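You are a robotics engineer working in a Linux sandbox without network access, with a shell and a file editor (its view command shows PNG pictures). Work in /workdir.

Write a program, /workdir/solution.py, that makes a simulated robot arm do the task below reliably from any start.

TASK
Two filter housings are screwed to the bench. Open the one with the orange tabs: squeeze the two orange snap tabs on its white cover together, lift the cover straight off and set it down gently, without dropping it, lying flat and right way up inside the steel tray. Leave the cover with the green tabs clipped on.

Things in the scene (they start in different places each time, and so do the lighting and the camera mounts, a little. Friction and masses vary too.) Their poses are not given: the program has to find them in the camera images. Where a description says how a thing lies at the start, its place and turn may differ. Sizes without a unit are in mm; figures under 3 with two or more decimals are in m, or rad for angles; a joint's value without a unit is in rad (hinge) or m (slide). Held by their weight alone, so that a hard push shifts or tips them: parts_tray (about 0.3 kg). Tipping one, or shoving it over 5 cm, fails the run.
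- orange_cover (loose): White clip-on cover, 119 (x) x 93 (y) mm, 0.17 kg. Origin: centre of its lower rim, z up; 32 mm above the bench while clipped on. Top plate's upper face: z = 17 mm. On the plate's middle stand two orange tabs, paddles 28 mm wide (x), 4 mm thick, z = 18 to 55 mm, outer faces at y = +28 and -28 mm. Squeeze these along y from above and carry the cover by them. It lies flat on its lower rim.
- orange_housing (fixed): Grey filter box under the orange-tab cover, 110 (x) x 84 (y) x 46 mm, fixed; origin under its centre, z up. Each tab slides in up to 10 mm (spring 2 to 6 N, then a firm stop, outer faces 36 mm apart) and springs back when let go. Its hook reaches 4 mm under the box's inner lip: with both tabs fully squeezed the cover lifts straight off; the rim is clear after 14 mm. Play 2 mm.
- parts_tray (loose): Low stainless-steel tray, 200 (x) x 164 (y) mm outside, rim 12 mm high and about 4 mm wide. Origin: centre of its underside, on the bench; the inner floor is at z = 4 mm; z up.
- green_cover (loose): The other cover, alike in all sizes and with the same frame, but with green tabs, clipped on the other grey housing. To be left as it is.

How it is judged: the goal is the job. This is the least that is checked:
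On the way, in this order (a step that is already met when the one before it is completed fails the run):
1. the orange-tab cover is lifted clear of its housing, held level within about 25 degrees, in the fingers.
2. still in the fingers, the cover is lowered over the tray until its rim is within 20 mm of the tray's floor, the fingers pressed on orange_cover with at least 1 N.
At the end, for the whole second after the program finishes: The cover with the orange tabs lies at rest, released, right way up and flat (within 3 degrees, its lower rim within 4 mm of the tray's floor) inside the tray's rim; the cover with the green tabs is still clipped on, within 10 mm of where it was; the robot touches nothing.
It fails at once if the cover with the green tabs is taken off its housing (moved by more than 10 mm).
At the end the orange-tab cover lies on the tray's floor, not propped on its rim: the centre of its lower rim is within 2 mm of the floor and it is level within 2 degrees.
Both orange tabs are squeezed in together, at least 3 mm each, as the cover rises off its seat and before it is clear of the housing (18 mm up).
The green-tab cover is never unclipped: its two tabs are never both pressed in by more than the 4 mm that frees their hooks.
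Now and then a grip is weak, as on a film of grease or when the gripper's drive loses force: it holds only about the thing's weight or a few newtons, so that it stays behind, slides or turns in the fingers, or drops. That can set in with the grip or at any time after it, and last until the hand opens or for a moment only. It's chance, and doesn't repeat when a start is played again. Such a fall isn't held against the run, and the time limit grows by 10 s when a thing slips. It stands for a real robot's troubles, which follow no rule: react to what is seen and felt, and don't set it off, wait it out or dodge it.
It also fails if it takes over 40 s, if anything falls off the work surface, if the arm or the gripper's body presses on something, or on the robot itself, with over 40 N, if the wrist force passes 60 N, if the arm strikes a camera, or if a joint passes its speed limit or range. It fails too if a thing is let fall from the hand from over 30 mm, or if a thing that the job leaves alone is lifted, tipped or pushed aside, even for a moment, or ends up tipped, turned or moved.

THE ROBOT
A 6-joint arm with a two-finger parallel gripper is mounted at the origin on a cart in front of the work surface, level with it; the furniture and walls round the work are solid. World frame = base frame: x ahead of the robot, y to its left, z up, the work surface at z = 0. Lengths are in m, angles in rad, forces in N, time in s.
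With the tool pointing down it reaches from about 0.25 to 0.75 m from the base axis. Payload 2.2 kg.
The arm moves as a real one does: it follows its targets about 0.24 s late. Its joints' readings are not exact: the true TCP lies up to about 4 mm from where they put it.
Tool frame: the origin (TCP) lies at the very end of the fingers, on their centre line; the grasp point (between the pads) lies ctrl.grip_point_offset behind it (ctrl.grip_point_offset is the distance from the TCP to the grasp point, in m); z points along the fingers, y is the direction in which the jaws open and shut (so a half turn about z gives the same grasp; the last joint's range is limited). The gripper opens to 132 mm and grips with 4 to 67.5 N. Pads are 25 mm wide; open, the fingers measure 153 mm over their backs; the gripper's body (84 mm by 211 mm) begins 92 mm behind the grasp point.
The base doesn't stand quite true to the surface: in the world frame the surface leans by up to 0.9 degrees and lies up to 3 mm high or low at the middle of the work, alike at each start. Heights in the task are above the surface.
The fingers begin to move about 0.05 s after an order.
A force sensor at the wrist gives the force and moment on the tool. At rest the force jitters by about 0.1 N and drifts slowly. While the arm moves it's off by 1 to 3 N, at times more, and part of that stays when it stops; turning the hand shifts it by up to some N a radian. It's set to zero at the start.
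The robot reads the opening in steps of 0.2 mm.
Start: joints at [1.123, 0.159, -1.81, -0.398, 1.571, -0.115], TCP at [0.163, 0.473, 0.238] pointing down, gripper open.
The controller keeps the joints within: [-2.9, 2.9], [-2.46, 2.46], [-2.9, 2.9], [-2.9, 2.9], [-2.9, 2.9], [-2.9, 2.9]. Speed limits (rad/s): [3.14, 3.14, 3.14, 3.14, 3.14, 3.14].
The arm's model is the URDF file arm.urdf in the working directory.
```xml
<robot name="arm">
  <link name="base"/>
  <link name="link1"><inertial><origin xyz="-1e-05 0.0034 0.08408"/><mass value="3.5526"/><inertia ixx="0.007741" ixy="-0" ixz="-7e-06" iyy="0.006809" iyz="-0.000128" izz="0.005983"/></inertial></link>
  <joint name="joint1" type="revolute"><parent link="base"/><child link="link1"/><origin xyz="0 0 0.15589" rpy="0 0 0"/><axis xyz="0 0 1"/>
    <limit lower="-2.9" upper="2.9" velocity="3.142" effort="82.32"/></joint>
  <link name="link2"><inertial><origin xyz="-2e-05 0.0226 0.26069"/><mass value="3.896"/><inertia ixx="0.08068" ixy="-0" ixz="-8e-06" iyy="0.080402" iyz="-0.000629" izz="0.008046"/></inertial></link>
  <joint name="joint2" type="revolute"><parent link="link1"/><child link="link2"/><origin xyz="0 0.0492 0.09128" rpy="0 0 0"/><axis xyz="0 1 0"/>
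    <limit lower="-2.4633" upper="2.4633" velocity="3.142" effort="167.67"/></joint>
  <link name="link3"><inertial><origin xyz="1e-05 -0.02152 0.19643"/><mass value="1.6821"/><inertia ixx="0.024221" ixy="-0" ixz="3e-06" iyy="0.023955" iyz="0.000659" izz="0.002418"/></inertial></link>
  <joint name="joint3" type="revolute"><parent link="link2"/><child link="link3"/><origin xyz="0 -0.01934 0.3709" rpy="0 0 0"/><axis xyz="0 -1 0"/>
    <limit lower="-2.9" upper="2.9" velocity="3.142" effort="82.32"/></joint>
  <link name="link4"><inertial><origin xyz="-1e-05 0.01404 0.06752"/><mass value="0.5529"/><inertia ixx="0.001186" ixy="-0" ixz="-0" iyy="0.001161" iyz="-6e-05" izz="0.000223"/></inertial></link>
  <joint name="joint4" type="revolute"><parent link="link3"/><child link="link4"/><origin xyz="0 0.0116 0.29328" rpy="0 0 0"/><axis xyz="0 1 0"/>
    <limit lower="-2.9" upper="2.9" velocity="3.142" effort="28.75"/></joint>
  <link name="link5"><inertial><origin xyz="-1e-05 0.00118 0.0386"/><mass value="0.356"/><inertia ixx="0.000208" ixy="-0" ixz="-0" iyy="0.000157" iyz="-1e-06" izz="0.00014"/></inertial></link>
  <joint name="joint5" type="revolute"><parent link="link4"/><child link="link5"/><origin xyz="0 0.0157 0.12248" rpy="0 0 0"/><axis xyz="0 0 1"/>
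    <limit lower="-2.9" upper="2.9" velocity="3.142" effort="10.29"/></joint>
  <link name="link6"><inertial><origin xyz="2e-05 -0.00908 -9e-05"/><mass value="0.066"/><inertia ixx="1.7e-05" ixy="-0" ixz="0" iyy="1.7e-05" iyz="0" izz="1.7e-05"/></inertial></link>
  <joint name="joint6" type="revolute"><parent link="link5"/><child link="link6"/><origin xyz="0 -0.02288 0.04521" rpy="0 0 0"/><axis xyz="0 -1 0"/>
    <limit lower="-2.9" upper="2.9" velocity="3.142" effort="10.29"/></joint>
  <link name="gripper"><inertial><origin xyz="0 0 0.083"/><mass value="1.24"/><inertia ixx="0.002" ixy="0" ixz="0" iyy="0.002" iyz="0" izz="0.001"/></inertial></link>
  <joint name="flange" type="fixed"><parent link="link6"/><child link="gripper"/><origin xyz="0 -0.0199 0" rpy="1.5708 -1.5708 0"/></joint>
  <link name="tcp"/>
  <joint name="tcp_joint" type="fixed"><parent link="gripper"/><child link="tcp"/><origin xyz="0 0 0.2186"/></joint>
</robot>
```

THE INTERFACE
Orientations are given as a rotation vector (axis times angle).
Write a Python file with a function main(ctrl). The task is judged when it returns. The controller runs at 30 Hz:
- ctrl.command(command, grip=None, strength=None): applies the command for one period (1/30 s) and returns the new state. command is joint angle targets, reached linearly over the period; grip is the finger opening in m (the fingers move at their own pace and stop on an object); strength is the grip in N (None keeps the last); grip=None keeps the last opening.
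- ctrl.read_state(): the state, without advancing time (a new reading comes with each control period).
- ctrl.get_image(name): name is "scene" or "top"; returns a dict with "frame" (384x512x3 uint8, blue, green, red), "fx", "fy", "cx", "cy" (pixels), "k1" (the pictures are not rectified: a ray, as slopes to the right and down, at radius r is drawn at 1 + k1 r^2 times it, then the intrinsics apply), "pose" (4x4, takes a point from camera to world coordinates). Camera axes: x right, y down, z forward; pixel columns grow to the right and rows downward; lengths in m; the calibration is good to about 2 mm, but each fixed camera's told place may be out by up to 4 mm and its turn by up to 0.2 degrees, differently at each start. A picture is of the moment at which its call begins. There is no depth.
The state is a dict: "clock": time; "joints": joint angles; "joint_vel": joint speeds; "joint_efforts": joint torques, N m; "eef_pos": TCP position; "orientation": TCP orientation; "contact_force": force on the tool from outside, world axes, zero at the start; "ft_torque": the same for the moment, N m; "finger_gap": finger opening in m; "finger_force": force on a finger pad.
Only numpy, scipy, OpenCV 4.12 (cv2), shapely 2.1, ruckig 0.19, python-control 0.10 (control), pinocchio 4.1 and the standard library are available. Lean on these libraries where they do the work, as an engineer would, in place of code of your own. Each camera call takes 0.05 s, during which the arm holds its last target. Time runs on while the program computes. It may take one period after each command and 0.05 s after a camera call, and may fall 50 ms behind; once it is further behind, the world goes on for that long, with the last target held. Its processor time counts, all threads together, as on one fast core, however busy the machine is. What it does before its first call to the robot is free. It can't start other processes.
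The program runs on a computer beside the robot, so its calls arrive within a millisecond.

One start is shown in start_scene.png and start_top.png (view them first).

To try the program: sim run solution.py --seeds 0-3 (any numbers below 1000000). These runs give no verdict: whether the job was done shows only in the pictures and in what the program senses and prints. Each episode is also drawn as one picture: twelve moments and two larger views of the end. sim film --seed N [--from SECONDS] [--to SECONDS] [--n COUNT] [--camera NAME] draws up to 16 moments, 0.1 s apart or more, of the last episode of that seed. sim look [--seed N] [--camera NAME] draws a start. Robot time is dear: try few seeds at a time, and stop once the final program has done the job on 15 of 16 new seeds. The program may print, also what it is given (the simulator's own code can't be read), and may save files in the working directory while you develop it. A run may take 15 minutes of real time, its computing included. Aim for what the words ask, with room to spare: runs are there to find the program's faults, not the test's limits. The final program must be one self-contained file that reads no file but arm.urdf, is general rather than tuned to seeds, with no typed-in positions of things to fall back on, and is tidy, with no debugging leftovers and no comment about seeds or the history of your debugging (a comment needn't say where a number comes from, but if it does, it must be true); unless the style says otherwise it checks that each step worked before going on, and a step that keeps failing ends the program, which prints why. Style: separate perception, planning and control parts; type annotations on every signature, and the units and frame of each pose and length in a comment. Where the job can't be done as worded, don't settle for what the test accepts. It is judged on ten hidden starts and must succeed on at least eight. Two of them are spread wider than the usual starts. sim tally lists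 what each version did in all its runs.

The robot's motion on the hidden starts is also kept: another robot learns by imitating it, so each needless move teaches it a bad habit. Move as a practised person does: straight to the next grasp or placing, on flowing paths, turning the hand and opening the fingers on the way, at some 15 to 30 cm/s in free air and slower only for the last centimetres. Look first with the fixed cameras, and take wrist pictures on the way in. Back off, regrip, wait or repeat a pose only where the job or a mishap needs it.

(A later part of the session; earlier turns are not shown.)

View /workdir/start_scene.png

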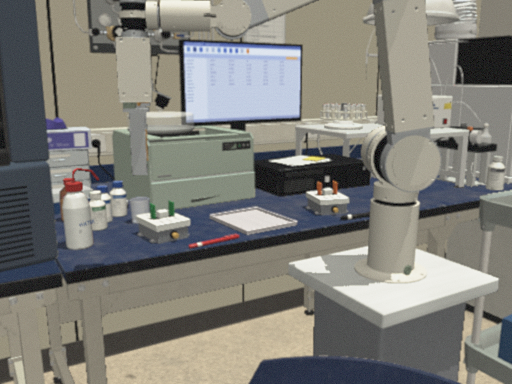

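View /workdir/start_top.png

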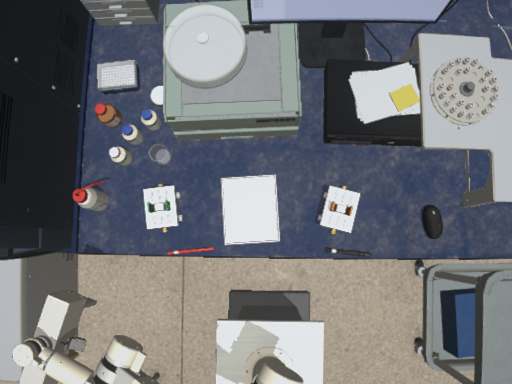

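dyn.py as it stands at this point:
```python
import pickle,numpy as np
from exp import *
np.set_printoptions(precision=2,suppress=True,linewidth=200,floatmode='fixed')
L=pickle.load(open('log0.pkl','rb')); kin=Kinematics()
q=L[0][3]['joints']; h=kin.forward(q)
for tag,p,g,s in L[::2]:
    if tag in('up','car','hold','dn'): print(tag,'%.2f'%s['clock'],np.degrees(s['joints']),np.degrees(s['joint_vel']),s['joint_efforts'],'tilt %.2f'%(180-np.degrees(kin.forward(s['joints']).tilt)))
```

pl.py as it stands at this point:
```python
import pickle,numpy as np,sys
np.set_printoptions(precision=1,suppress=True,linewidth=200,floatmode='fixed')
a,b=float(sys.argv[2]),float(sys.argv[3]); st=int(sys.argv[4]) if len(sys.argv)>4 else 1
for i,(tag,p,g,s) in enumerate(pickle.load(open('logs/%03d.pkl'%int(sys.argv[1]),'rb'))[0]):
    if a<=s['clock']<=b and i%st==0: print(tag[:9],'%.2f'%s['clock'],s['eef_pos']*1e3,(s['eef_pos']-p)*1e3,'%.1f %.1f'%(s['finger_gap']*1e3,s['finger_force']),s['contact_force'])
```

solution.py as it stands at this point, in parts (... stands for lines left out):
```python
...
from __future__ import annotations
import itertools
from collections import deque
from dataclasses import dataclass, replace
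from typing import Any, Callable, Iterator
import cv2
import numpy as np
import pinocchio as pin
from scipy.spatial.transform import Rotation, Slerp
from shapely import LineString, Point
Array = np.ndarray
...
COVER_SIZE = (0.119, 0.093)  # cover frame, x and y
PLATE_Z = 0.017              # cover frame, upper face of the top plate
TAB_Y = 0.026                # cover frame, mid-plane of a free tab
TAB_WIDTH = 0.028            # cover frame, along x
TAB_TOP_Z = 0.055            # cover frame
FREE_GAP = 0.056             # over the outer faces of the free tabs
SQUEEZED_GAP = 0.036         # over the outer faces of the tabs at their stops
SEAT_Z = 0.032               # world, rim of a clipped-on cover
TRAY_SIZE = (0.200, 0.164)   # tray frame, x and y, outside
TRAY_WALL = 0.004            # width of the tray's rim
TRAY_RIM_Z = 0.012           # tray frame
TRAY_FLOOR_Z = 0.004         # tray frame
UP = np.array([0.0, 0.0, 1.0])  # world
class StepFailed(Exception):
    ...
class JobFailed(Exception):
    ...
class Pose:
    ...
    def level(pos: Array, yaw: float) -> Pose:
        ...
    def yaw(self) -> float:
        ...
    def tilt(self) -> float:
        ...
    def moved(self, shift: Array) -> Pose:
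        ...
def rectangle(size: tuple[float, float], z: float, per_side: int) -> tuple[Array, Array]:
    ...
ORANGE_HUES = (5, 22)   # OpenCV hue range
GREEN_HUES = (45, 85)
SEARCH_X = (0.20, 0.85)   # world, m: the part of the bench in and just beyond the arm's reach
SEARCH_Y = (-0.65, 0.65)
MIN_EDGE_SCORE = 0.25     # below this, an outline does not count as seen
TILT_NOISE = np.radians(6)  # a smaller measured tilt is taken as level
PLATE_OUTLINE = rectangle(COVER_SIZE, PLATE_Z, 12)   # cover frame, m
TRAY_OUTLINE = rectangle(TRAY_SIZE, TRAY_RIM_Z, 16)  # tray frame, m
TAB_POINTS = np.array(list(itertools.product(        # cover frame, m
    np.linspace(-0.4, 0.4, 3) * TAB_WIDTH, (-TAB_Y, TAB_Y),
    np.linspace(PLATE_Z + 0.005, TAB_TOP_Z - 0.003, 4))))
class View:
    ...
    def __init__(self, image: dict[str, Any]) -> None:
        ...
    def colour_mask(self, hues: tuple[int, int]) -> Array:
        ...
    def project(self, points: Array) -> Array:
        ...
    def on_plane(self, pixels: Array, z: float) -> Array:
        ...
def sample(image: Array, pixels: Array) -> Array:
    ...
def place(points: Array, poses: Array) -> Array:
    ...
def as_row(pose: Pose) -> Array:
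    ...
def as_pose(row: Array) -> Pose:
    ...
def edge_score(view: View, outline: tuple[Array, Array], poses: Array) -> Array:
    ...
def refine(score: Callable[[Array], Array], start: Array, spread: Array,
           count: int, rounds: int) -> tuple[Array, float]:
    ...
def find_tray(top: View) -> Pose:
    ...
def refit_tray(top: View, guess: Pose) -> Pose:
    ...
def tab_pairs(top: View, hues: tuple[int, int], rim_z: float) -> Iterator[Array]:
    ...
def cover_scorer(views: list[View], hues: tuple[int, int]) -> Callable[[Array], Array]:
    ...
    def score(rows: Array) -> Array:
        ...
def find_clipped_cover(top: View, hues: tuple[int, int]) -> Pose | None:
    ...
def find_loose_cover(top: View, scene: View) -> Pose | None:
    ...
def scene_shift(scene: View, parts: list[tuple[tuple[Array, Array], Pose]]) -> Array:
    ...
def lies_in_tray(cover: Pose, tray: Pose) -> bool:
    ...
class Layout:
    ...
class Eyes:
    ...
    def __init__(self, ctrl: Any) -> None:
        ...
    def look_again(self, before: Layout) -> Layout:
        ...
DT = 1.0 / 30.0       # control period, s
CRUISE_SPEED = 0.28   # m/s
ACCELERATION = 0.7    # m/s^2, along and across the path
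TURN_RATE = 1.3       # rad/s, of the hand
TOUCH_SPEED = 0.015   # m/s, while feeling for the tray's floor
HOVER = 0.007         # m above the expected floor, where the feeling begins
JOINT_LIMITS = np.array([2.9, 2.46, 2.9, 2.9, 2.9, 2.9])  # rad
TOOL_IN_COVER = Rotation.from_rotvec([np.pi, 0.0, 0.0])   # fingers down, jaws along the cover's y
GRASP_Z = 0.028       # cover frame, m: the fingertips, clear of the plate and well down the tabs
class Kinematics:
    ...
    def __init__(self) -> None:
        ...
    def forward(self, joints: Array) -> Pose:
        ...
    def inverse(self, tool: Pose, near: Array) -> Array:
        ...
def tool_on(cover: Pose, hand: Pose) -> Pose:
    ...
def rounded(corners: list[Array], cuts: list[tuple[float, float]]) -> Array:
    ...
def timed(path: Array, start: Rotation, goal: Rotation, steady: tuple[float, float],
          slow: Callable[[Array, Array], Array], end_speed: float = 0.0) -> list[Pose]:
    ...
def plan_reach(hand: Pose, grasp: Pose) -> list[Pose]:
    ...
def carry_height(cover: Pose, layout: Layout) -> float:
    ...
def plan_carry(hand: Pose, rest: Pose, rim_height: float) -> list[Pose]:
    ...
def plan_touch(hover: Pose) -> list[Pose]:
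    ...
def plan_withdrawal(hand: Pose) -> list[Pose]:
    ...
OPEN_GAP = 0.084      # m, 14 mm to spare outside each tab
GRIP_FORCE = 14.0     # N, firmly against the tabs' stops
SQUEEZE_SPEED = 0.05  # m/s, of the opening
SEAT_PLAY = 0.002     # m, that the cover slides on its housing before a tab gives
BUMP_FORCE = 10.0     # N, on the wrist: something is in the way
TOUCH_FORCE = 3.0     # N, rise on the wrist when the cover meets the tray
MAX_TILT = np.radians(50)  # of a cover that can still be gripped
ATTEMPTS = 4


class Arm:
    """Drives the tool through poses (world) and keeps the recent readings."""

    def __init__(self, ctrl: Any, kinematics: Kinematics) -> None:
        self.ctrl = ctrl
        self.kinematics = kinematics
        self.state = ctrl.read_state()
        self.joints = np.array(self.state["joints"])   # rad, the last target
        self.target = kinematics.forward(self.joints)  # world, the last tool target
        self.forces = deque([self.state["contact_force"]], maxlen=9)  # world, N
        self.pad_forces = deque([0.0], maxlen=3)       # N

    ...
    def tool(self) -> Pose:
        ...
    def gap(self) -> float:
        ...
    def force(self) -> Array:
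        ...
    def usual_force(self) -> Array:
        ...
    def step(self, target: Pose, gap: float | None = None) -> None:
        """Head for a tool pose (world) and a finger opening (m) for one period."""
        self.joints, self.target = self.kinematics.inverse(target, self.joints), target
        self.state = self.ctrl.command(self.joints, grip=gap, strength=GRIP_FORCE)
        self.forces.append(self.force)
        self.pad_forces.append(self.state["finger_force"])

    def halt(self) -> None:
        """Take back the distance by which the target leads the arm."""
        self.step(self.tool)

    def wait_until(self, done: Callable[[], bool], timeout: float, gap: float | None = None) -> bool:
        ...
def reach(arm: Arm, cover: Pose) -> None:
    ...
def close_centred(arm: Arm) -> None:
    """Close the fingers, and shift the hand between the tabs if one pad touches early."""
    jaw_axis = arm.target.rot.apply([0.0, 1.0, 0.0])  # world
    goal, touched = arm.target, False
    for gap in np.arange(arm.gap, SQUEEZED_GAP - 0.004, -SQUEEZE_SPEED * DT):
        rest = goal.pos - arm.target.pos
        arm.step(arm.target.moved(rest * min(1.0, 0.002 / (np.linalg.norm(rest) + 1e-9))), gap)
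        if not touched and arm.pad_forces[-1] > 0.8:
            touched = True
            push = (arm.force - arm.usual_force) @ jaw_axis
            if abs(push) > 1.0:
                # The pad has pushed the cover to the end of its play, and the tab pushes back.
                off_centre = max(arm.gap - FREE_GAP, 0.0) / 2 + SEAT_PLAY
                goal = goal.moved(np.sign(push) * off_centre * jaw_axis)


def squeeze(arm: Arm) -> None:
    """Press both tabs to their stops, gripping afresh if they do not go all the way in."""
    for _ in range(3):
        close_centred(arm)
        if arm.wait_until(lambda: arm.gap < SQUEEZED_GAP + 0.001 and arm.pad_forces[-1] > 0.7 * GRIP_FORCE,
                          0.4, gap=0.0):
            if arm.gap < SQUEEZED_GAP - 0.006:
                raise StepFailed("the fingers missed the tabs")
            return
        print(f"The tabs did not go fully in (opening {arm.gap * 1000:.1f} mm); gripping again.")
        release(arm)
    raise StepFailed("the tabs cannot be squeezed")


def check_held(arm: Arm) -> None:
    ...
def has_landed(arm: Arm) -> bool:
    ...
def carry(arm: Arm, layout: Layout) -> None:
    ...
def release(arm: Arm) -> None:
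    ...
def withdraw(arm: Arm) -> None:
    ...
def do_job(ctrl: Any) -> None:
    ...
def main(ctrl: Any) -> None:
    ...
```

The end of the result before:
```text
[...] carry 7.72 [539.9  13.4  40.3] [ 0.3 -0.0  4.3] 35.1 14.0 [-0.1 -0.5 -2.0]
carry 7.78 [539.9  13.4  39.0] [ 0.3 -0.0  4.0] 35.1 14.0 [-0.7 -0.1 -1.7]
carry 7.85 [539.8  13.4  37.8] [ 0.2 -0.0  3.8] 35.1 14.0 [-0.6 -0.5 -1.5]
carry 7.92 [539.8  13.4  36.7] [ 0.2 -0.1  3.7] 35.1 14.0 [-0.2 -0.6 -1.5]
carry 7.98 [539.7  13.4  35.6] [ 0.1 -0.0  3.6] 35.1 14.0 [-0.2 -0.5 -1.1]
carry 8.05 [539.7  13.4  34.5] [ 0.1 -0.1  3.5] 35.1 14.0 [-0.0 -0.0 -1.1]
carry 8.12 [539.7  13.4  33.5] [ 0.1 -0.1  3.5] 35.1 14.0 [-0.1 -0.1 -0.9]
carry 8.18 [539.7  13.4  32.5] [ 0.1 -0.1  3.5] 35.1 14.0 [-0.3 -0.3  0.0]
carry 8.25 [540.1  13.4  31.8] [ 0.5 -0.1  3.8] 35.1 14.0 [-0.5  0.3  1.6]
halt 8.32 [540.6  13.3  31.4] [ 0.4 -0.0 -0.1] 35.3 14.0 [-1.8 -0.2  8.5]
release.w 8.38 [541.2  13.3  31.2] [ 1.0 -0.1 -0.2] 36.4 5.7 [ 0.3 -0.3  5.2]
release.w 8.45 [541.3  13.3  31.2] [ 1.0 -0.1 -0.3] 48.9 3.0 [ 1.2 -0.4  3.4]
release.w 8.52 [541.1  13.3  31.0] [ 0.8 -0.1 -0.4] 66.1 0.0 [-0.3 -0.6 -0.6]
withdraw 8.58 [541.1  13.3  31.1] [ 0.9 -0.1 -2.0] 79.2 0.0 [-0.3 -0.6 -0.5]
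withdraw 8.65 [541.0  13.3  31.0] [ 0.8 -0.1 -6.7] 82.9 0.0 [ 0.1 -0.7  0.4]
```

```bash
cd /workdir; cat > dyn.py <<'E'
import pickle,numpy as np
from solution import *
np.set_printoptions(precision=2,suppress=True,linewidth=200,floatmode='fixed')
L=pickle.load(open('logs/23473.pkl','rb'))[0]; kin=Kinematics()
t=np.array([l[3]['clock'] for l in L]); i0=np.searchsorted(t,4.5)
rot=kin.forward(L[i0][3]['joints']).rot
from scipy.spatial.transform import Rotation as R
rot=R.from_rotvec(Pose(0,rot).yaw*UP)*TOOL_IN_COVER
for tag,p,g,s in L[i0-8:i0+36]:
    q=kin.inverse(Pose(p,rot),s['joints'])
    print('%.2f'%s['clock'],(q-s['joints'])[:4]*1e3,s['joint_vel'][:4]*1e3,s['joint_efforts'][:4]-pin.computeGeneralizedGravity(kin.model,kin.data,s['joints'])[:4])
print()
for tag,p,g,s in L[:14]:
    print('%.2f'%s['clock'],(s['joints']-L[0][3]['joints'])*1e3,s['joint_efforts']-pin.computeGeneralizedGravity(kin.model,kin.data,s['joints']))
E
python dyn.py
```

```text
4.23 [-0.34  7.53 -2.32 -8.28] [ -1.92  58.23 -16.73 -65.74] [-5.20  9.57 -4.62 -1.62]
4.27 [-0.27  5.86 -1.87 -6.31] [ -1.35  42.48 -11.33 -52.76] [-5.19  9.95 -4.74 -1.59]
4.30 [-0.22  4.59 -1.54 -4.78] [ -1.20  33.35  -7.72 -41.18] [-5.20 10.30 -4.82 -1.57]
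4.33 [-0.19  3.64 -1.29 -3.61] [ -1.46  24.45  -7.16 -29.13] [-5.22 10.57 -4.89 -1.55]
4.37 [-0.14  2.91 -1.07 -2.71] [ -0.88  18.50  -5.83 -24.75] [-5.21 10.77 -4.92 -1.55]
4.40 [-0.11  2.35 -0.89 -2.03] [ -0.09  16.13  -4.64 -18.28] [-5.22 10.91 -4.93 -1.55]
4.43 [-0.09  1.91 -0.73 -1.53] [  0.20  12.41  -4.86 -13.35] [-5.23 11.00 -4.94 -1.56]
4.47 [-0.06  1.56 -0.61 -1.15] [  0.22   8.62  -4.36 -11.24] [-5.22 11.06 -4.94 -1.56]
4.50 [-0.08  1.29 -0.48 -0.92] [ 2.18  8.79  1.34 -0.09] [-5.26 11.21 -4.88 -1.61]
4.53 [-0.06  1.07 -0.37 -0.75] [-1.09  7.50 -0.20 -4.60] [-5.26 11.28 -4.86 -1.62]
4.57 [-0.07  0.90 -0.30 -0.62] [-1.01  2.96 -3.46  0.54] [-5.28 11.30 -4.85 -1.62]
4.60 [ 1.88 -1.86 -5.92 -3.73] [-2.56  2.23 -3.73 -0.37] [-5.31 11.78 -4.67 -1.71]
4.63 [  3.90  -4.54 -11.55  -6.81] [ 1.26 -0.69 -4.52 -1.94] [-5.05 11.59 -4.97 -1.81]
4.67 [  4.56  -5.41 -13.12  -7.76] [  0.78  -0.78 -18.95 -12.98] [-4.14  9.88 -5.70 -1.97]
4.70 [  4.53  -5.38 -12.23  -6.90] [  0.68   0.02 -37.19 -34.35] [-2.96  7.35 -5.95 -1.77]
4.73 [  4.53  -5.38 -10.72  -5.67] [  0.52   0.43 -52.98 -36.11] [-1.93  4.92 -5.69 -1.65]
4.77 [ 4.61 -5.27 -9.19 -3.70] [  0.96  -2.02 -43.70 -73.75] [-1.05  2.80 -6.10 -0.83]
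4.80 [ 4.58 -5.29 -7.86 -1.60] [ -1.58  -1.97 -34.99 -46.95] [-0.29  0.88 -6.61 -0.52]
4.83 [ 4.55 -5.26 -6.75 -0.29] [  0.71   1.46 -30.51 -33.51] [ 0.11 -0.33 -6.89 -0.38]
4.87 [ 4.57 -5.25 -5.80  0.65] [  0.43  -1.35 -26.18 -26.99] [ 0.36 -1.11 -7.01 -0.32]
4.90 [ 4.57 -5.25 -5.05  1.49] [ -0.93   0.80 -20.30 -22.39] [ 0.53 -1.69 -7.22 -0.18]
4.93 [ 4.57 -5.21 -4.51  2.26] [  1.14  -1.68 -11.05 -21.07] [ 0.65 -2.13 -7.44 -0.03]
4.97 [ 4.58 -5.20 -4.14  2.95] [ -1.16  -1.30  -8.37 -19.80] [ 0.73 -2.47 -7.77  0.10]
5.00 [ 4.56 -5.19 -3.89  3.46] [ -0.05  -1.62  -7.40 -12.25] [ 0.79 -2.74 -7.95  0.16]
5.03 [ 4.57 -5.18 -3.68  3.84] [ 0.36  0.14 -5.51 -9.84] [ 0.84 -2.93 -8.07  0.21]
5.07 [ 4.38 -4.94 -3.15  3.70] [ 11.57  -7.66 -25.81  10.38] [ 0.87 -3.08 -7.33  0.07]
5.10 [ 4.39 -5.93 -1.88  5.46] [ -1.56 -15.81  -7.97   1.49] [ 0.89 -0.91 -5.71  0.04]
5.13 [ 4.43 -7.21 -1.09  7.62] [ 1.10 -6.27 -3.84  2.51] [ 0.90 -0.76 -6.87  0.06]
5.17 [ 4.44 -9.89 -0.15 11.27] [-0.44 -1.66 -0.06  2.27] [ 0.92 -2.65 -6.90  0.17]
5.20 [  4.43 -12.97   0.88  15.36] [-0.33 -2.28 -1.04  1.56] [ 0.93 -4.09 -6.74  0.45]
5.23 [  4.43 -16.30   2.12  19.96] [-0.04 -5.29 -2.30  1.13] [ 0.95 -5.85 -6.36  0.93]
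5.27 [  4.45 -19.93   3.56  25.08] [ 0.35 -6.89 -3.07  4.44] [ 0.95 -8.65 -5.81  1.64]
5.30 [  4.55 -23.91   5.18  30.27] [ -6.84 -15.78   1.84  45.57] [  0.94 -11.96  -5.08   1.79]
5.33 [  4.70 -27.99   6.99  34.78] [  2.16 -32.61  -1.97  87.00] [  1.31 -15.09  -4.15   1.86]
5.37 [  4.65 -31.86   9.10  38.46] [ -1.96 -60.45  -1.72 134.98] [  2.04 -17.02  -2.95   1.57]
5.40 [  4.66 -35.37  11.50  41.95] [  1.05 -90.78   3.11 153.16] [  2.77 -17.60  -1.38   1.35]
5.43 [  4.49 -38.58  14.15  46.64] [   0.75 -118.94    1.97  135.51] [  3.49 -17.40   0.59   1.81]
5.47 [  4.43 -41.71  17.26  52.72] [   4.40 -144.09    2.10  141.92] [  4.11 -16.89   2.99   2.39]
5.50 [  4.13 -45.00  20.95  59.55] [  14.14 -156.45    5.86  173.21] [  2.85 -15.23   4.86   2.61]
5.53 [  3.71 -48.87  24.63  66.77] [  11.48 -162.53   33.67  206.71] [  2.34 -15.23   5.24   2.52]
5.57 [  3.45 -53.01  27.96  73.91] [   5.59 -172.98   55.93  237.42] [  2.41 -15.86   5.24   2.47]
5.60 [  4.03 -56.03  29.14  77.84] [   3.41 -185.81   74.25  260.44] [  2.54 -16.58   5.21   2.46]
5.63 [  5.90 -58.00  28.07  78.24] [ -28.13 -204.74   70.18  319.69] [  3.03 -16.55   5.30   2.15]
5.67 [  8.62 -59.65  25.17  75.25] [  14.47 -223.29   81.91  352.11] [  3.77 -17.11   6.48   1.48]

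0.13 [0.00 0.00 0.00 0.00 0.00 0.00] [-0.09 -7.95  5.17  0.07 -0.01  0.01]
0.17 [ 0.01  0.00 -0.01 -0.00  0.00  0.01] [-0.23 -8.28  5.11  0.08 -0.00 -0.00]
0.20 [ 0.01  0.01 -0.01 -0.00  0.00 -0.01] [-0.71 -9.10  4.51  0.05 -0.01 -0.05]
0.23 [-0.00  0.00 -0.00  0.00  0.00  0.01] [ -1.80 -11.20   3.23  -0.05   0.01  -0.21]
0.27 [-0.00 -0.05 -0.02  0.01  0.00  0.00] [ -3.82 -13.64   0.79  -0.24  -0.00  -0.52]
0.30 [ 0.01 -0.71 -0.02  0.00 -0.00 -0.34] [ -6.75 -14.96  -3.16  -0.59  -0.01  -0.78]
0.33 [-0.53 -2.29 -0.14 -0.02  0.03 -2.31] [ -7.65 -15.61  -7.69  -1.09  -0.00  -0.72]
0.37 [-2.17 -4.96 -1.90 -0.16  0.03 -4.80] [ -7.90 -15.49  -9.71  -1.57  -0.02  -0.75]
0.40 [-4.98 -8.71 -6.39 -1.34  0.03 -8.05] [ -8.09 -16.05  -9.67  -1.52  -0.02  -0.75]
0.43 [ -8.99 -13.54 -13.41  -3.47   0.03 -12.12] [ -8.34 -16.65  -9.22  -1.51  -0.02  -0.77]
0.47 [-14.22 -19.51 -22.56  -5.98   0.04 -17.09] [ -8.60 -17.34  -8.77  -1.54  -0.04  -0.78]
0.50 [-20.71 -26.63 -33.43  -8.79   0.04 -22.94] [ -8.73 -17.88  -8.25  -1.60  -0.05  -0.77]
0.53 [-28.40 -34.88 -45.60 -11.78   0.03 -29.60] [ -8.82 -18.21  -7.87  -1.65  -0.04  -0.80]
0.57 [-37.27 -44.26 -58.76 -15.00   0.03 -37.17] [ -9.12 -18.64  -8.07  -1.69  -0.05  -0.80]
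```

```bash
cd /workdir; python - <<'E'
s=open('solution.py').read()
s=s.replace('''ATTEMPTS = 4
''','''STICTION = 0.007      # rad, that a joint's target must turn back before the joint follows
STICTION_FADE = 0.4   # s, in which the servo takes that friction over
ATTEMPTS = 4
''')
s=s.replace('''        self.forces = deque(''','''        self.heading = np.zeros(6)                     # each joint's last direction, -1..1
        self.lead = np.zeros(6)                        # rad, added to overcome stiction
        self.forces = deque(''')
s=s.replace('''        self.joints, self.target = self.kinematics.inverse(target, self.joints), target
        self.state = self.ctrl.command(self.joints, grip=gap, strength=GRIP_FORCE)
''','''        joints = self.kinematics.inverse(target, self.joints)
        heading = np.clip(self.heading + (joints - self.joints) / 0.001, -1.0, 1.0)
        self.lead = self.lead * np.exp(-DT / STICTION_FADE) + (heading - self.heading) * STICTION / 2
        self.joints, self.target, self.heading = joints, target, heading
        self.state = self.ctrl.command(joints + self.lead, grip=gap, strength=GRIP_FORCE)
''')
s=s.replace('''        self.step(self.tool)
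''','''        self.joints = np.array(self.state["joints"])
        self.step(self.tool)
''')
open('solution.py','w').write(s)
E
cat solution.py harness.txt > dev.py; sim run dev.py --seeds 2-3 | tee out.txt; for k in $(grep -o 'log [0-9]*' out.txt | cut -d' ' -f2); do python pl.py $k 2.8 6 2 | awk '$1!="reach"' | head -36; echo; done
```

```text
seed 2: ran (11.52 s, 0.22 s of it while the program computed)
  peaks (forces smoothed over 0.04 s; joint_speed as a share of its limit): {'wrist_N': 5.13, 'joint_speed': 0.52}
  printed:
    look: cover [ 0.549  0.015  0.004 -0.026  0.     0.   ] tray [ 0.54   0.013 -0.029]
    Done: the orange-tab cover lies in the tray.
    log 59923 reach@0.1 F2 | close_centred@2.8 F6 | squeeze.w@3.9 F1 | carry@3.9 F3 | halt@8.1 F2 | release.w@8.2 F2 | withdraw@8.4 F2 | withdraw.w@9.8 F1
seed 3: ran (11.88 s, 0.18 s of it while the program computed)
  peaks (forces smoothed over 0.04 s; joint_speed as a share of its limit): {'wrist_N': 17.14, 'joint_speed': 0.31}
  printed:
    look: cover [0.459 0.035 0.005 0.054 0.    0.   ] tray [0.456 0.038 0.058]
    Done: the orange-tab cover lies in the tray.
    log 6650 reach@0.1 F2 | close_centred@4.0 F15 | carry@5.1 F20 | halt@8.6 F6 | release.w@8.6 F10 | withdraw@8.8 F3 | withdraw.w@10.2 F2
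seed 2 drawn, picture: /workdir/pics/film_25_2.png
seed 3 drawn, picture: /workdir/pics/film_25_3.png
2 run
close_cen 2.87 [578.2 246.3  68.8] [-0.1  0.2  8.8] 84.0 0.0 [-0.4  0.4 -0.6]
close_cen 2.93 [577.9 246.1  65.0] [-0.4  0.0  5.0] 82.4 0.0 [-0.2  0.5 -0.9]
close_cen 3.00 [577.9 246.1  62.8] [-0.4 -0.0  2.8] 79.6 0.0 [ 0.1 -0.1 -0.1]
close_cen 3.07 [578.1 246.1  61.7] [-0.2 -0.0  1.7] 76.3 0.0 [-0.2 -0.1 -0.1]
close_cen 3.13 [578.2 246.1  61.1] [-0.1  0.0  1.1] 73.0 0.0 [ 0.1 -0.0  0.1]
close_cen 3.20 [578.2 246.2  60.7] [-0.1  0.0  0.7] 69.7 0.0 [ 0.0 -0.1  0.2]
close_cen 3.27 [578.2 246.1  60.4] [-0.1 -0.0  0.4] 66.2 0.3 [-0.2 -1.7  0.5]
close_cen 3.33 [578.2 246.1  60.3] [-0.1 -0.1  0.3] 63.0 0.2 [-0.0 -0.0  0.6]
close_cen 3.40 [578.2 245.9  60.2] [0.9 1.5 0.2] 59.7 1.3 [-1.5 -1.9  2.3]
close_cen 3.47 [578.1 245.6  60.0] [2.1 3.6 0.0] 56.4 1.6 [-1.7 -2.4  3.2]
close_cen 3.53 [577.7 244.8  59.4] [ 1.7  2.7 -0.6] 53.1 1.7 [-1.2 -2.9  3.5]
close_cen 3.60 [577.4 244.1  58.9] [ 1.4  2.0 -1.1] 49.8 3.4 [-1.0 -0.5  5.7]
close_cen 3.67 [576.9 243.4  59.0] [ 0.8  1.3 -1.0] 46.5 4.1 [ 0.6 -0.7  1.7]
close_cen 3.73 [576.2 242.8  59.1] [ 0.1  0.7 -0.9] 43.0 4.7 [ 0.0  0.1 -0.3]
close_cen 3.80 [575.6 242.4  59.2] [-0.4  0.3 -0.8] 39.7 5.4 [-0.2  0.3 -0.8]
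close_cen 3.87 [575.4 242.2  59.4] [-0.6  0.2 -0.6] 36.4 6.0 [-0.2  0.2 -1.0]
carry 3.93 [575.6 242.2  59.9] [-0.5  0.1 -0.7] 35.1 14.0 [ 0.0  0.3 -1.0]
carry 4.00 [575.7 242.1  60.2] [-0.4  0.1 -2.2] 35.1 14.0 [ 0.1  0.3 -1.3]
carry 4.07 [575.8 242.1  60.7] [-0.2  0.1 -4.6] 35.1 14.0 [ 0.5 -0.0 -1.7]
carry 4.13 [576.2 242.2  61.8] [ 0.1  0.1 -7.2] 35.1 14.0 [ 0.1 -0.0 -1.3]
carry 4.20 [575.5 241.9  63.0] [ -0.6  -0.1 -10.6] 35.1 14.0 [-0.4  0.5 -1.2]
carry 4.27 [574.7 241.7  64.9] [ -1.3  -0.4 -14.5] 35.1 14.0 [ 0.3  0.0 -2.3]
carry 4.33 [575.2 241.8  68.8] [ -0.8  -0.2 -18.1] 35.1 14.0 [ 0.7  0.2 -2.1]
carry 4.40 [575.9 242.0  73.8] [ -0.1  -0.0 -22.0] 35.1 14.0 [ 0.1  0.3 -1.8]
carry 4.47 [576.2 242.1  79.7] [  0.4   1.8 -23.8] 35.1 14.0 [-0.3  0.6 -1.8]
carry 4.53 [576.4 242.0  86.7] [  1.3   6.3 -23.0] 35.1 14.0 [-0.8  0.3 -1.1]
carry 4.60 [576.3 241.3  94.0] [  2.5  13.4 -20.6] 35.1 14.0 [ 0.6  0.4 -1.0]
carry 4.67 [575.6 238.9 100.5] [  3.5  22.0 -17.4] 35.1 14.0 [-0.2  1.0 -1.4]
carry 4.73 [576.3 234.8 107.9] [  5.9  28.0 -11.5] 35.1 14.0 [ 0.9  0.7 -0.0]
carry 4.80 [576.9 228.4 114.3] [ 7.9 30.3 -5.6] 35.1 14.0 [ 0.7  1.2 -1.0]
carry 4.87 [576.0 220.3 118.3] [ 8.2 30.0 -1.7] 35.1 14.0 [ 0.4  0.4 -0.9]
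carry 4.93 [574.3 211.6 120.4] [ 7.7 28.6  0.4] 35.1 14.0 [-0.7  0.1 -1.5]
carry 5.00 [572.2 203.0 121.3] [ 6.6 26.7  1.3] 35.1 14.0 [-0.6 -0.3 -3.2]
carry 5.07 [570.2 194.9 121.6] [ 5.7 25.1  1.6] 35.1 14.0 [-0.1 -0.1 -2.0]
carry 5.13 [569.1 187.3 122.1] [ 5.6 23.8  2.1] 35.1 14.0 [-0.4 -0.8 -1.5]
carry 5.20 [568.0 180.3 122.5] [ 5.5 22.8  2.5] 35.1 14.0 [ 0.1 -0.3 -2.4]

close_cen 4.07 [ 479.7 -281.9   72.0] [ 0.4  0.1 12.0] 84.0 0.0 [ 0.1 -0.7 -0.5]
close_cen 4.13 [ 479.3 -281.7   67.1] [-0.0  0.3  7.1] 82.4 0.0 [ 0.2 -0.5 -1.3]
close_cen 4.20 [ 479.1 -281.6   64.0] [-0.2  0.3  4.0] 79.6 0.0 [ 0.4 -0.1 -0.8]
close_cen 4.27 [ 479.1 -281.7   62.3] [-0.2  0.3  2.3] 76.3 0.0 [ 0.4 -0.2 -0.8]
close_cen 4.33 [ 479.2 -281.8   61.4] [-0.1  0.2  1.4] 73.0 0.0 [-0.5 -0.7 -0.8]
close_cen 4.40 [ 479.2 -281.8   60.9] [-0.1  0.1  0.9] 69.7 0.0 [-0.4 -0.6 -0.2]
close_cen 4.47 [ 479.2 -281.8   60.6] [-0.1  0.1  0.6] 66.2 0.0 [-0.4 -0.4 -0.2]
close_cen 4.53 [ 479.2 -281.8   60.3] [-0.1  0.1  0.3] 63.0 0.0 [-1.2 -0.9 -0.4]
close_cen 4.60 [ 479.2 -281.7   60.2] [-0.1  0.2  0.2] 59.7 1.2 [-1.3  1.7  1.9]
close_cen 4.67 [ 479.1 -281.7   60.1] [ 1.1 -3.3  0.1] 56.4 1.5 [-1.3  2.6  2.5]
close_cen 4.73 [ 478.9 -281.4   59.9] [ 0.9 -3.1 -0.1] 53.1 1.7 [-0.5  3.3  2.7]
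close_cen 4.80 [ 478.8 -281.4   59.8] [ 0.8 -3.1 -0.2] 49.8 3.4 [0.1 1.7 5.3]
close_cen 4.87 [ 478.6 -281.2   59.6] [ 0.6 -2.8 -0.4] 46.5 4.1 [1.0 1.6 6.0]
close_cen 4.93 [ 478.4 -280.7   59.7] [ 0.4 -2.3 -0.3] 43.0 4.7 [1.2 1.1 4.7]
close_cen 5.00 [ 478.2 -280.5   59.7] [ 0.3 -2.1 -0.3] 39.7 5.4 [0.8 0.8 4.7]
close_cen 5.07 [ 478.2 -280.3   59.6] [ 0.2 -1.9 -0.4] 36.4 10.3 [-3.7  6.3 13.1]
carry 5.13 [ 478.0 -279.8   59.7] [ 0.1 -1.5 -1.6] 35.3 14.1 [-2.1  4.5 11.2]
carry 5.20 [ 478.0 -279.8   59.7] [ 0.0 -1.5 -4.1] 35.3 14.0 [-1.7  4.2 10.0]
carry 5.27 [ 478.0 -279.8   59.8] [ 0.0 -1.5 -7.3] 35.3 14.0 [0.7 2.5 3.1]
carry 5.33 [ 477.1 -279.3   59.9] [ -0.8  -1.0 -11.3] 35.1 14.0 [ 0.9 -0.2 -0.9]
carry 5.40 [ 475.7 -278.3   60.6] [ -2.3   0.1 -15.8] 35.1 14.0 [ 0.1  0.0 -2.5]
carry 5.47 [ 475.4 -277.9   63.6] [ -2.6   0.5 -19.3] 35.1 14.0 [ 1.9  0.7 -3.3]
carry 5.53 [ 475.9 -278.3   68.6] [ -2.0  -0.0 -22.6] 35.1 14.0 [-0.1  0.0 -2.5]
carry 5.60 [ 476.6 -278.9   74.8] [ -1.4  -1.1 -25.2] 35.1 14.0 [ 0.0 -0.7 -2.5]
carry 5.67 [ 477.2 -278.9   81.9] [ -0.5  -4.3 -24.9] 35.1 14.0 [-0.2 -0.4 -1.9]
carry 5.73 [ 477.8 -278.4   89.5] [  0.5 -10.0 -22.8] 35.1 14.0 [-0.1 -0.8 -1.1]
carry 5.80 [ 477.6 -276.6   96.5] [  1.0 -17.8 -20.0] 35.1 14.0 [-0.0 -1.3 -2.0]
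carry 5.87 [ 477.4 -273.0  103.0] [  1.8 -27.5 -16.1] 35.1 14.0 [-0.4 -0.2 -2.5]
carry 5.93 [ 478.8 -268.1  110.3] [  4.3 -39.2  -9.7] 35.1 14.0 [ 0.5 -1.1 -0.7]
carry 6.00 [ 478.9 -259.4  115.3] [  5.7 -49.1  -4.7] 35.1 14.0 [-0.6 -1.5 -1.6]
```

```bash
cd /workdir; python pl.py 59923 7.9 8.4; python - <<'E'
s=open('solution.py').read()
a=s.index('    goal, touched = arm.target, False'); b=s.index('def squeeze(')
s=s[:a]+'''    goal, gap, speed, touched = arm.target, arm.gap, SQUEEZE_SPEED, False
    while gap > SQUEEZED_GAP - 0.003:
        gap -= speed * DT
        rest = goal.pos - arm.target.pos
        arm.step(arm.target.moved(rest * min(1.0, 0.003 / (np.linalg.norm(rest) + 1e-9))), gap)
        if not touched and arm.pad_forces[-1] > 0.8:
            touched = True
            push = (arm.force - arm.usual_force) @ jaw_axis
            if abs(push) > 1.0:
                # The pad has pushed the cover to the end of its play, and the tab pushes back.
                off_centre = max(arm.gap - FREE_GAP, 0.0) / 2 + SEAT_PLAY
                goal = goal.moved(np.sign(push) * off_centre * jaw_axis)
                speed *= 0.6  # so that the hand is centred before a tab meets its stop


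'''+s[b:]
open('solution.py','w').write(s)
E
cat > fault.txt <<'E'
def FAULT(s,tag,grip,strength):
    if tag=='carry' and not s.faulted:
        p=s.log[-1][3]['eef_pos']
        if s.lift is None: s.lift=p.copy(); s.at=DROPS[int(abs(p[0]*1e3+p[1]*1e3)//7)%len(DROPS)]
        if s.n or np.linalg.norm(p-s.lift)>0.004 and (np.linalg.norm((p-s.lift)[:2])>s.at if s.at>0 else p[2]-s.lift[2]>-s.at):
            if not s.n: print('FAULT drop at',s.at,np.round(p,3))
            s.n+=1
            if s.n>8: s.faulted=True; return 0.0,strength
            return 0.066,strength
    elif s.n: s.faulted=True
    return grip,strength
E
mk(){ cat solution.py harness.txt fault.txt > dev.py; echo "DROPS=$1" >> dev.py; }
mk "[0.015]"; sim run dev.py --seeds 5; mk "[0.04]"; sim run dev.py --seeds 6;  mk "[0.12]"; sim run dev.py --seeds 7; mk "[-0.02]"; sim run dev.py --seeds 8
```

```text
carry 7.90 [539.7  13.6  35.9] [0.1 0.1 3.4] 35.1 14.0 [-0.6 -0.7 -1.5]
carry 7.93 [539.7  13.6  35.4] [0.1 0.1 3.4] 35.1 14.0 [-0.4 -0.7 -1.4]
carry 7.97 [539.7  13.6  34.9] [0.1 0.1 3.4] 35.1 14.0 [-0.2 -0.7 -1.2]
carry 8.00 [539.6  13.6  34.4] [0.0 0.1 3.4] 35.1 14.0 [-0.1 -0.5 -1.1]
carry 8.03 [539.6  13.6  33.9] [0.0 0.1 3.4] 35.1 14.0 [-0.1 -0.2 -1.3]
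carry 8.07 [539.7  13.6  33.4] [0.1 0.1 3.4] 35.1 14.0 [-0.3  0.3  0.2]
carry 8.10 [539.8  13.6  33.0] [0.2 0.1 3.5] 35.1 14.0 [-0.1  0.1  1.7]
halt 8.13 [540.0  13.5  32.7] [ 0.2 -0.0 -0.3] 35.1 14.0 [-0.5  0.2  2.0]
release.w 8.17 [540.2  13.5  32.4] [ 0.3 -0.0 -0.7] 35.1 14.0 [-0.3  0.1  2.3]
release.w 8.20 [540.3  13.5  32.2] [ 0.4 -0.1 -0.9] 36.2 5.7 [-0.0 -0.0  1.9]
release.w 8.23 [540.3  13.5  32.1] [ 0.4 -0.1 -0.9] 41.4 4.5 [-0.3 -0.2  1.8]
release.w 8.27 [540.3  13.5  32.1] [ 0.4 -0.1 -0.9] 48.7 3.0 [-0.2 -0.1  1.2]
release.w 8.30 [540.2  13.5  32.1] [ 0.4 -0.0 -1.0] 57.1 0.1 [-0.1  0.2  0.1]
release.w 8.33 [540.2  13.5  32.0] [ 0.4 -0.1 -1.0] 65.9 0.0 [-0.3 -0.5 -0.3]
withdraw 8.37 [540.2  13.5  32.0] [ 0.4 -0.0 -1.6] 74.5 0.0 [-0.3 -0.1  0.0]
withdraw 8.40 [540.2  13.5  32.1] [ 0.4 -0.0 -2.6] 79.2 0.0 [-0.2 -0.3 -0.0]
seed 5: ran (18.45 s, 0.42 s of it while the program computed)
  peaks (forces smoothed over 0.04 s; joint_speed as a share of its limit): {'wrist_N': 8.79, 'joint_speed': 0.26}
  printed:
    FAULT drop at 0.015 [ 0.544 -0.363  0.116]
    Mishap: the cover slipped out of the fingers.
    look: cover [ 0.545 -0.273  0.001 -0.353  0.     0.   ] tray [0.504 0.086 0.048]
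    look: cover [ 5.090e-01  8.600e-02  3.000e-03 -3.096e+00  0.000e+00  0.000e+00] tray [0.504 0.086 0.049]
    Done: the orange-tab cover lies in the tray.
    log 52970 reach@0.1 F3 | close_centred@4.5 F2 | squeeze.w@5.5 F3 | carry@5.5 F6 | withdraw@6.7 F3 | withdraw.w@8.1 F1 | reach@8.6 F3 | close_centred@10.3 F3 | squeeze.w@11.3 F4 | carry@11.4 F7 | halt@15.1 F8 | release.w@15.1 F10 | withdraw@15.3 F2 | withdraw.w@16.7 F2
seed 5 drawn, picture: /workdir/pics/film_26_5.png
1 run
seed 6: ran (15.56 s, 0.39 s of it while the program computed)
  peaks (forces smoothed over 0.04 s; joint_speed as a share of its limit): {'wrist_N': 4.98, 'joint_speed': 0.3}
  printed:
    FAULT drop at 0.04 [0.5   0.116 0.12 ]
    Mishap: the cover slipped out of the fingers.
    look: cover [0.488 0.018 0.008 0.024 0.    0.   ] tray [ 0.471 -0.019  0.103]
    look: cover [ 0.471 -0.022  0.005  0.097  0.     0.   ] tray [ 0.471 -0.019  0.105]
    Done: the orange-tab cover lies in the tray.
    log 56520 reach@0.1 F2 | close_centred@2.8 F4 | squeeze.w@3.8 F5 | carry@3.9 F8 | withdraw@5.2 F2 | withdraw.w@6.6 F2 | reach@7.1 F2 | close_centred@8.8 F3 | squeeze.w@9.8 F3 | carry@9.8 F3 | halt@12.2 F3 | release.w@12.2 F4 | withdraw@12.4 F2 | withdraw.w@13.8 F1
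seed 6 drawn, picture: /workdir/pics/film_27_6.png
1 run
seed 7: ran (18.23 s, 0.37 s of it while the program computed)
  peaks (forces smoothed over 0.04 s; joint_speed as a share of its limit): {'wrist_N': 13.97, 'joint_speed': 0.28}
  printed:
    FAULT drop at 0.12 [ 0.502 -0.201  0.12 ]
    Mishap: the cover slipped out of the fingers.
    look: cover [ 0.498 -0.111  0.004 -0.306  0.     0.   ] tray [0.5   0.029 0.038]
    look: cover [0.503 0.029 0.004 0.04  0.    0.   ] tray [0.5   0.028 0.037]
    Done: the orange-tab cover lies in the tray.
    log 57526 reach@0.1 F2 | close_centred@4.2 F9 | squeeze.w@5.5 F10 | carry@5.6 F9 | withdraw@7.2 F2 | withdraw.w@8.6 F1 | reach@9.0 F2 | close_centred@10.7 F5 | carry@11.7 F11 | halt@14.9 F14 | release.w@14.9 F16 | withdraw@15.1 F2 | withdraw.w@16.5 F1
seed 7 drawn, picture: /workdir/pics/film_28_7.png
1 run
seed 8: ran (15.36 s, 0.36 s of it while the program computed)
  peaks (forces smoothed over 0.04 s; joint_speed as a share of its limit): {'wrist_N': 7.85, 'joint_speed': 0.27}
  printed:
    FAULT drop at -0.02 [0.447 0.272 0.082]
    Mishap: the cover slipped out of the fingers.
    look: cover [ 0.447  0.27   0.043 -0.018  0.     0.   ] tray [ 0.511 -0.003  0.03 ]
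    look: cover [ 0.515 -0.004  0.004 -3.136  0.     0.   ] tray [ 0.511 -0.003  0.03 ]
    Done: the orange-tab cover lies in the tray.
    log 5116 reach@0.1 F2 | close_centred@2.4 F6 | squeeze.w@3.4 F6 | carry@3.5 F7 | withdraw@4.3 F3 | withdraw.w@5.7 F2 | reach@6.2 F2 | close_centred@7.8 F2 | squeeze.w@8.9 F2 | carry@8.9 F5 | halt@12.1 F7 | release.w@12.1 F8 | withdraw@12.3 F3 | withdraw.w@13.7 F2
seed 8 drawn, picture: /workdir/pics/film_29_8.png
1 run
```

View /workdir/pics/film_28_7.png

```bash
cd /workdir; mk(){ cat solution.py harness.txt fault.txt > dev.py; echo "DROPS=$1" >> dev.py; }
mk "[0.002]"; sim run dev.py --seeds 9-10; mk "[0.005]"; sim run dev.py --seeds 11-12; sim tally
```

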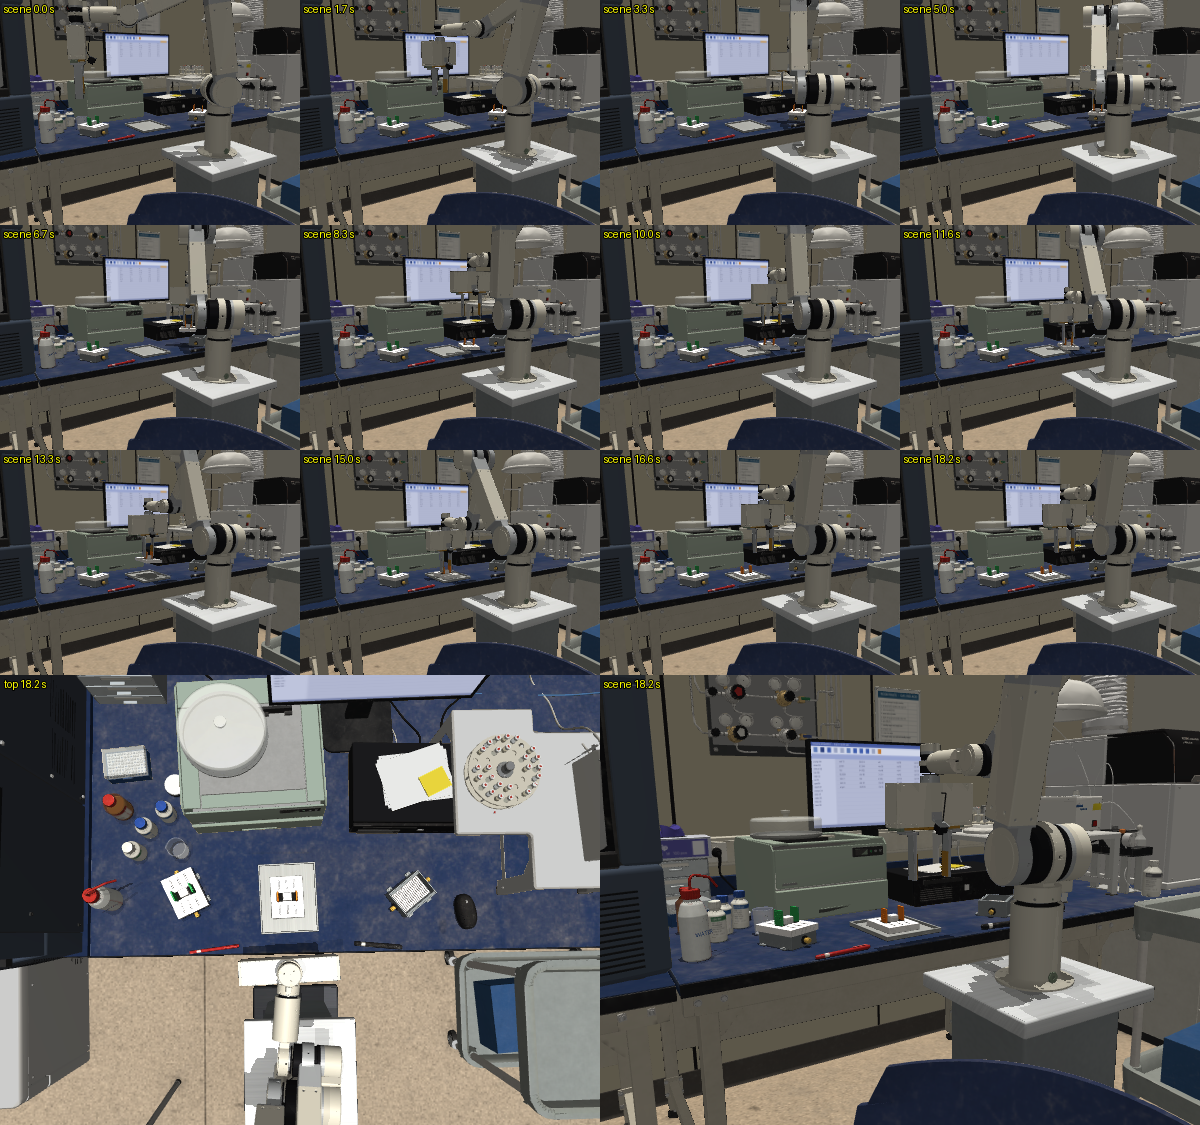

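```text
seed 9: ran (17.53 s, 0.67 s of it while the program computed)
  peaks (forces smoothed over 0.04 s; joint_speed as a share of its limit): {'wrist_N': 18.44, 'joint_speed': 0.45}
  printed:
    FAULT drop at 0.002 [ 0.538 -0.212  0.062]
    Mishap: the cover slipped out of the fingers.
    look: cover [ 0.543 -0.217  0.042 -2.507  0.     0.   ] tray [ 0.489  0.043 -0.063]
    look: cover [ 0.491  0.045  0.004 -0.06   0.     0.   ] tray [ 0.489  0.042 -0.063]
    Done: the orange-tab cover lies in the tray.
    log 44873 reach@0.2 F2 | close_centred@4.0 F21 | carry@5.3 F16 | withdraw@6.0 F2 | withdraw.w@7.3 F1 | reach@8.0 F2 | close_centred@9.7 F4 | carry@11.0 F4 | halt@14.2 F3 | release.w@14.2 F4 | withdraw@14.4 F2 | withdraw.w@15.8 F2
seed 10: ran (16.23 s, 0.4 s of it while the program computed)
  peaks (forces smoothed over 0.04 s; joint_speed as a share of its limit): {'wrist_N': 18.93, 'joint_speed': 0.3}
  printed:
    FAULT drop at 0.002 [0.483 0.352 0.062]
    Mishap: the cover slipped out of the fingers.
    look: cover [ 0.486  0.359  0.043 -0.268  0.     0.   ] tray [ 0.483 -0.045 -0.107]
    look: cover [ 0.486 -0.044  0.005 -0.112  0.     0.   ] tray [ 0.483 -0.046 -0.108]
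    Done: the orange-tab cover lies in the tray.
    log 14181 reach@0.1 F2 | close_centred@2.5 F24 | carry@3.8 F18 | withdraw@4.5 F2 | withdraw.w@5.9 F1 | reach@6.3 F2 | close_centred@8.0 F5 | carry@9.3 F4 | halt@12.9 F2 | release.w@12.9 F3 | withdraw@13.1 F2 | withdraw.w@14.5 F1
seed 9 drawn, picture: /workdir/pics/film_31_9.png
seed 10 drawn, picture: /workdir/pics/film_31_10.png
2 run
seed 11: ran (28.06 s, 0.66 s of it while the program computed)
  peaks (forces smoothed over 0.04 s; joint_speed as a share of its limit): {'wrist_N': 21.45, 'joint_speed': 0.75}
  printed:
    FAULT drop at 0.005 [0.468 0.264 0.094]
    Mishap: the cover slipped out of the fingers.
    look: cover [ 0.475  0.2    0.021 -0.424 -0.155  0.517] tray [ 0.53  -0.04   0.095]
    The tabs did not go fully in (opening 42.5 mm); gripping again.
    The tabs did not go fully in (opening 45.9 mm); gripping again.
    The tabs did not go fully in (opening 39.0 mm); gripping again.
    Mishap: the tabs cannot be squeezed.
    look: cover [ 0.454  0.174  0.021 -0.496 -0.048 -0.2  ] tray [ 0.531 -0.04   0.095]
    Mishap: the fingers met something on the way to the tabs.
    look: cover [ 0.474  0.201  0.021 -0.463 -0.137  0.515] tray [ 0.53  -0.04   0.095]
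    The tabs did not go fully in (opening 40.6 mm); gripping again.
    The tabs did not go fully in (opening 44.1 mm); gripping again.
    The tabs did not go fully in (opening 44.1 mm); gripping again.
    Mishap: the tabs cannot be squeezed.
    look: cover [ 0.472  0.201  0.021 -0.506 -0.11   0.527] tray [ 0.531 -0.04   0.095]
    Stopped: the cover was not set down in the tray in 4 attempts.
    log 51412 reach@0.1 F2 | close_centred@2.5 F11 | carry@3.8 F12 | withdraw@4.8 F3 | withdraw.w@6.2 F1 | reach@6.6 F2 | close_centred@8.3 F18 | squeeze.w@9.6 F18 | release.w@10.0 F18 | close_centred@10.2 F22 | squeeze.w@11.1 F18 | release.w@11.5 F18 | close_centred@11.7 F5 | squeeze.w@12.8 F2 | release.w@13.2 F3 | withdraw@13.4 F3 | withdraw.w@14.7 F2 | reach@15.1 F11 | halt@16.6 F14 | withdraw@16.6 F26 | withdraw.w@18.1 F1 | reach@18.5 F2 | close_centred@20.0 F16 | squeeze.w@21.1 F15 | release.w@21.5 F15 | close_centred@21.7 F15 | squeeze.w@22.9 F15 | release.w@23.3 F15 | close_centred@23.4 F19 | squeeze.w@24.5 F19 | release.w@24.9 F19 | withdraw@25.1 F2 | withdraw.w@26.4 F2
seed 12: ran (21.12 s, 0.86 s of it while the program computed)
  peaks (forces smoothed over 0.04 s; joint_speed as a share of its limit): {'wrist_N': 11.5, 'joint_speed': 0.25}
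  printed:
    FAULT drop at 0.005 [ 0.578 -0.199  0.107]
    Mishap: the cover slipped out of the fingers.
    look: cover [ 0.58  -0.093  0.003 -0.427  0.     0.   ] tray [ 0.525  0.087 -0.085]
    Mishap: the fingers met something on the way to the tabs.
    look: cover [ 0.58  -0.093  0.003 -0.426  0.     0.   ] tray [ 0.525  0.087 -0.089]
    look: cover [ 0.529  0.089  0.004 -0.107  0.     0.   ] tray [ 0.526  0.086 -0.077]
    Done: the orange-tab cover lies in the tray.
    log 65380 reach@0.2 F3 | close_centred@4.0 F8 | squeeze.w@5.3 F9 | carry@5.3 F9 | withdraw@6.5 F3 | withdraw.w@7.8 F1 | reach@8.4 F20 | halt@10.1 F6 | withdraw@10.1 F7 | withdraw.w@11.5 F2 | reach@12.1 F4 | close_centred@13.7 F2 | squeeze.w@14.8 F3 | carry@14.8 F4 | halt@17.7 F3 | release.w@17.8 F4 | withdraw@18.0 F2 | withdraw.w@19.4 F1
seed 11 drawn, picture: /workdir/pics/film_33_11.png
seed 12 drawn, picture: /workdir/pics/film_33_12.png
2 run
version 1, grab.py: 16 runs, on seeds 0-15; peak wrist force 0 N, highest fall 0 mm, largest shift of a thing to be left alone 0 mm
version 2, exp.py: 1 runs, on seeds 0; peak wrist force 23 N, highest fall 0 mm, largest shift of a thing to be left alone 0 mm
version 3, dev.py: 4 runs, on seeds 1-4; peak wrist force 23 N, highest fall 0 mm, largest shift of a thing to be left alone 0 mm
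version 4, dev.py: 2 runs, on seeds 2-3; peak wrist force 23 N, highest fall 0 mm, largest shift of a thing to be left alone 0 mm
version 5, dev.py: 2 runs, on seeds 2-3; peak wrist force 17 N, highest fall 0 mm, largest shift of a thing to be left alone 0 mm
version 6, dev.py: 1 runs, on seeds 5; peak wrist force 9 N, highest fall 34 mm, largest shift of a thing to be left alone 0 mm
version 7, dev.py: 1 runs, on seeds 6; peak wrist force 5 N, highest fall 48 mm, largest shift of a thing to be left alone 0 mm
version 8, dev.py: 1 runs, on seeds 7; peak wrist force 14 N, highest fall 61 mm, largest shift of a thing to be left alone 0 mm
version 9, dev.py: 1 runs, on seeds 8; peak wrist force 8 N, highest fall 16 mm, largest shift of a thing to be left alone 0 mm
version 10, dev.py: 2 runs, on seeds 9-10; peak wrist force 19 N, highest fall 2 mm, largest shift of a thing to be left alone 0 mm
version 11, dev.py: 2 runs, on seeds 11-12; peak wrist force 21 N, highest fall 26 mm, largest shift of a thing to be left alone 0 mm
The program as it stands hasn't run.
```

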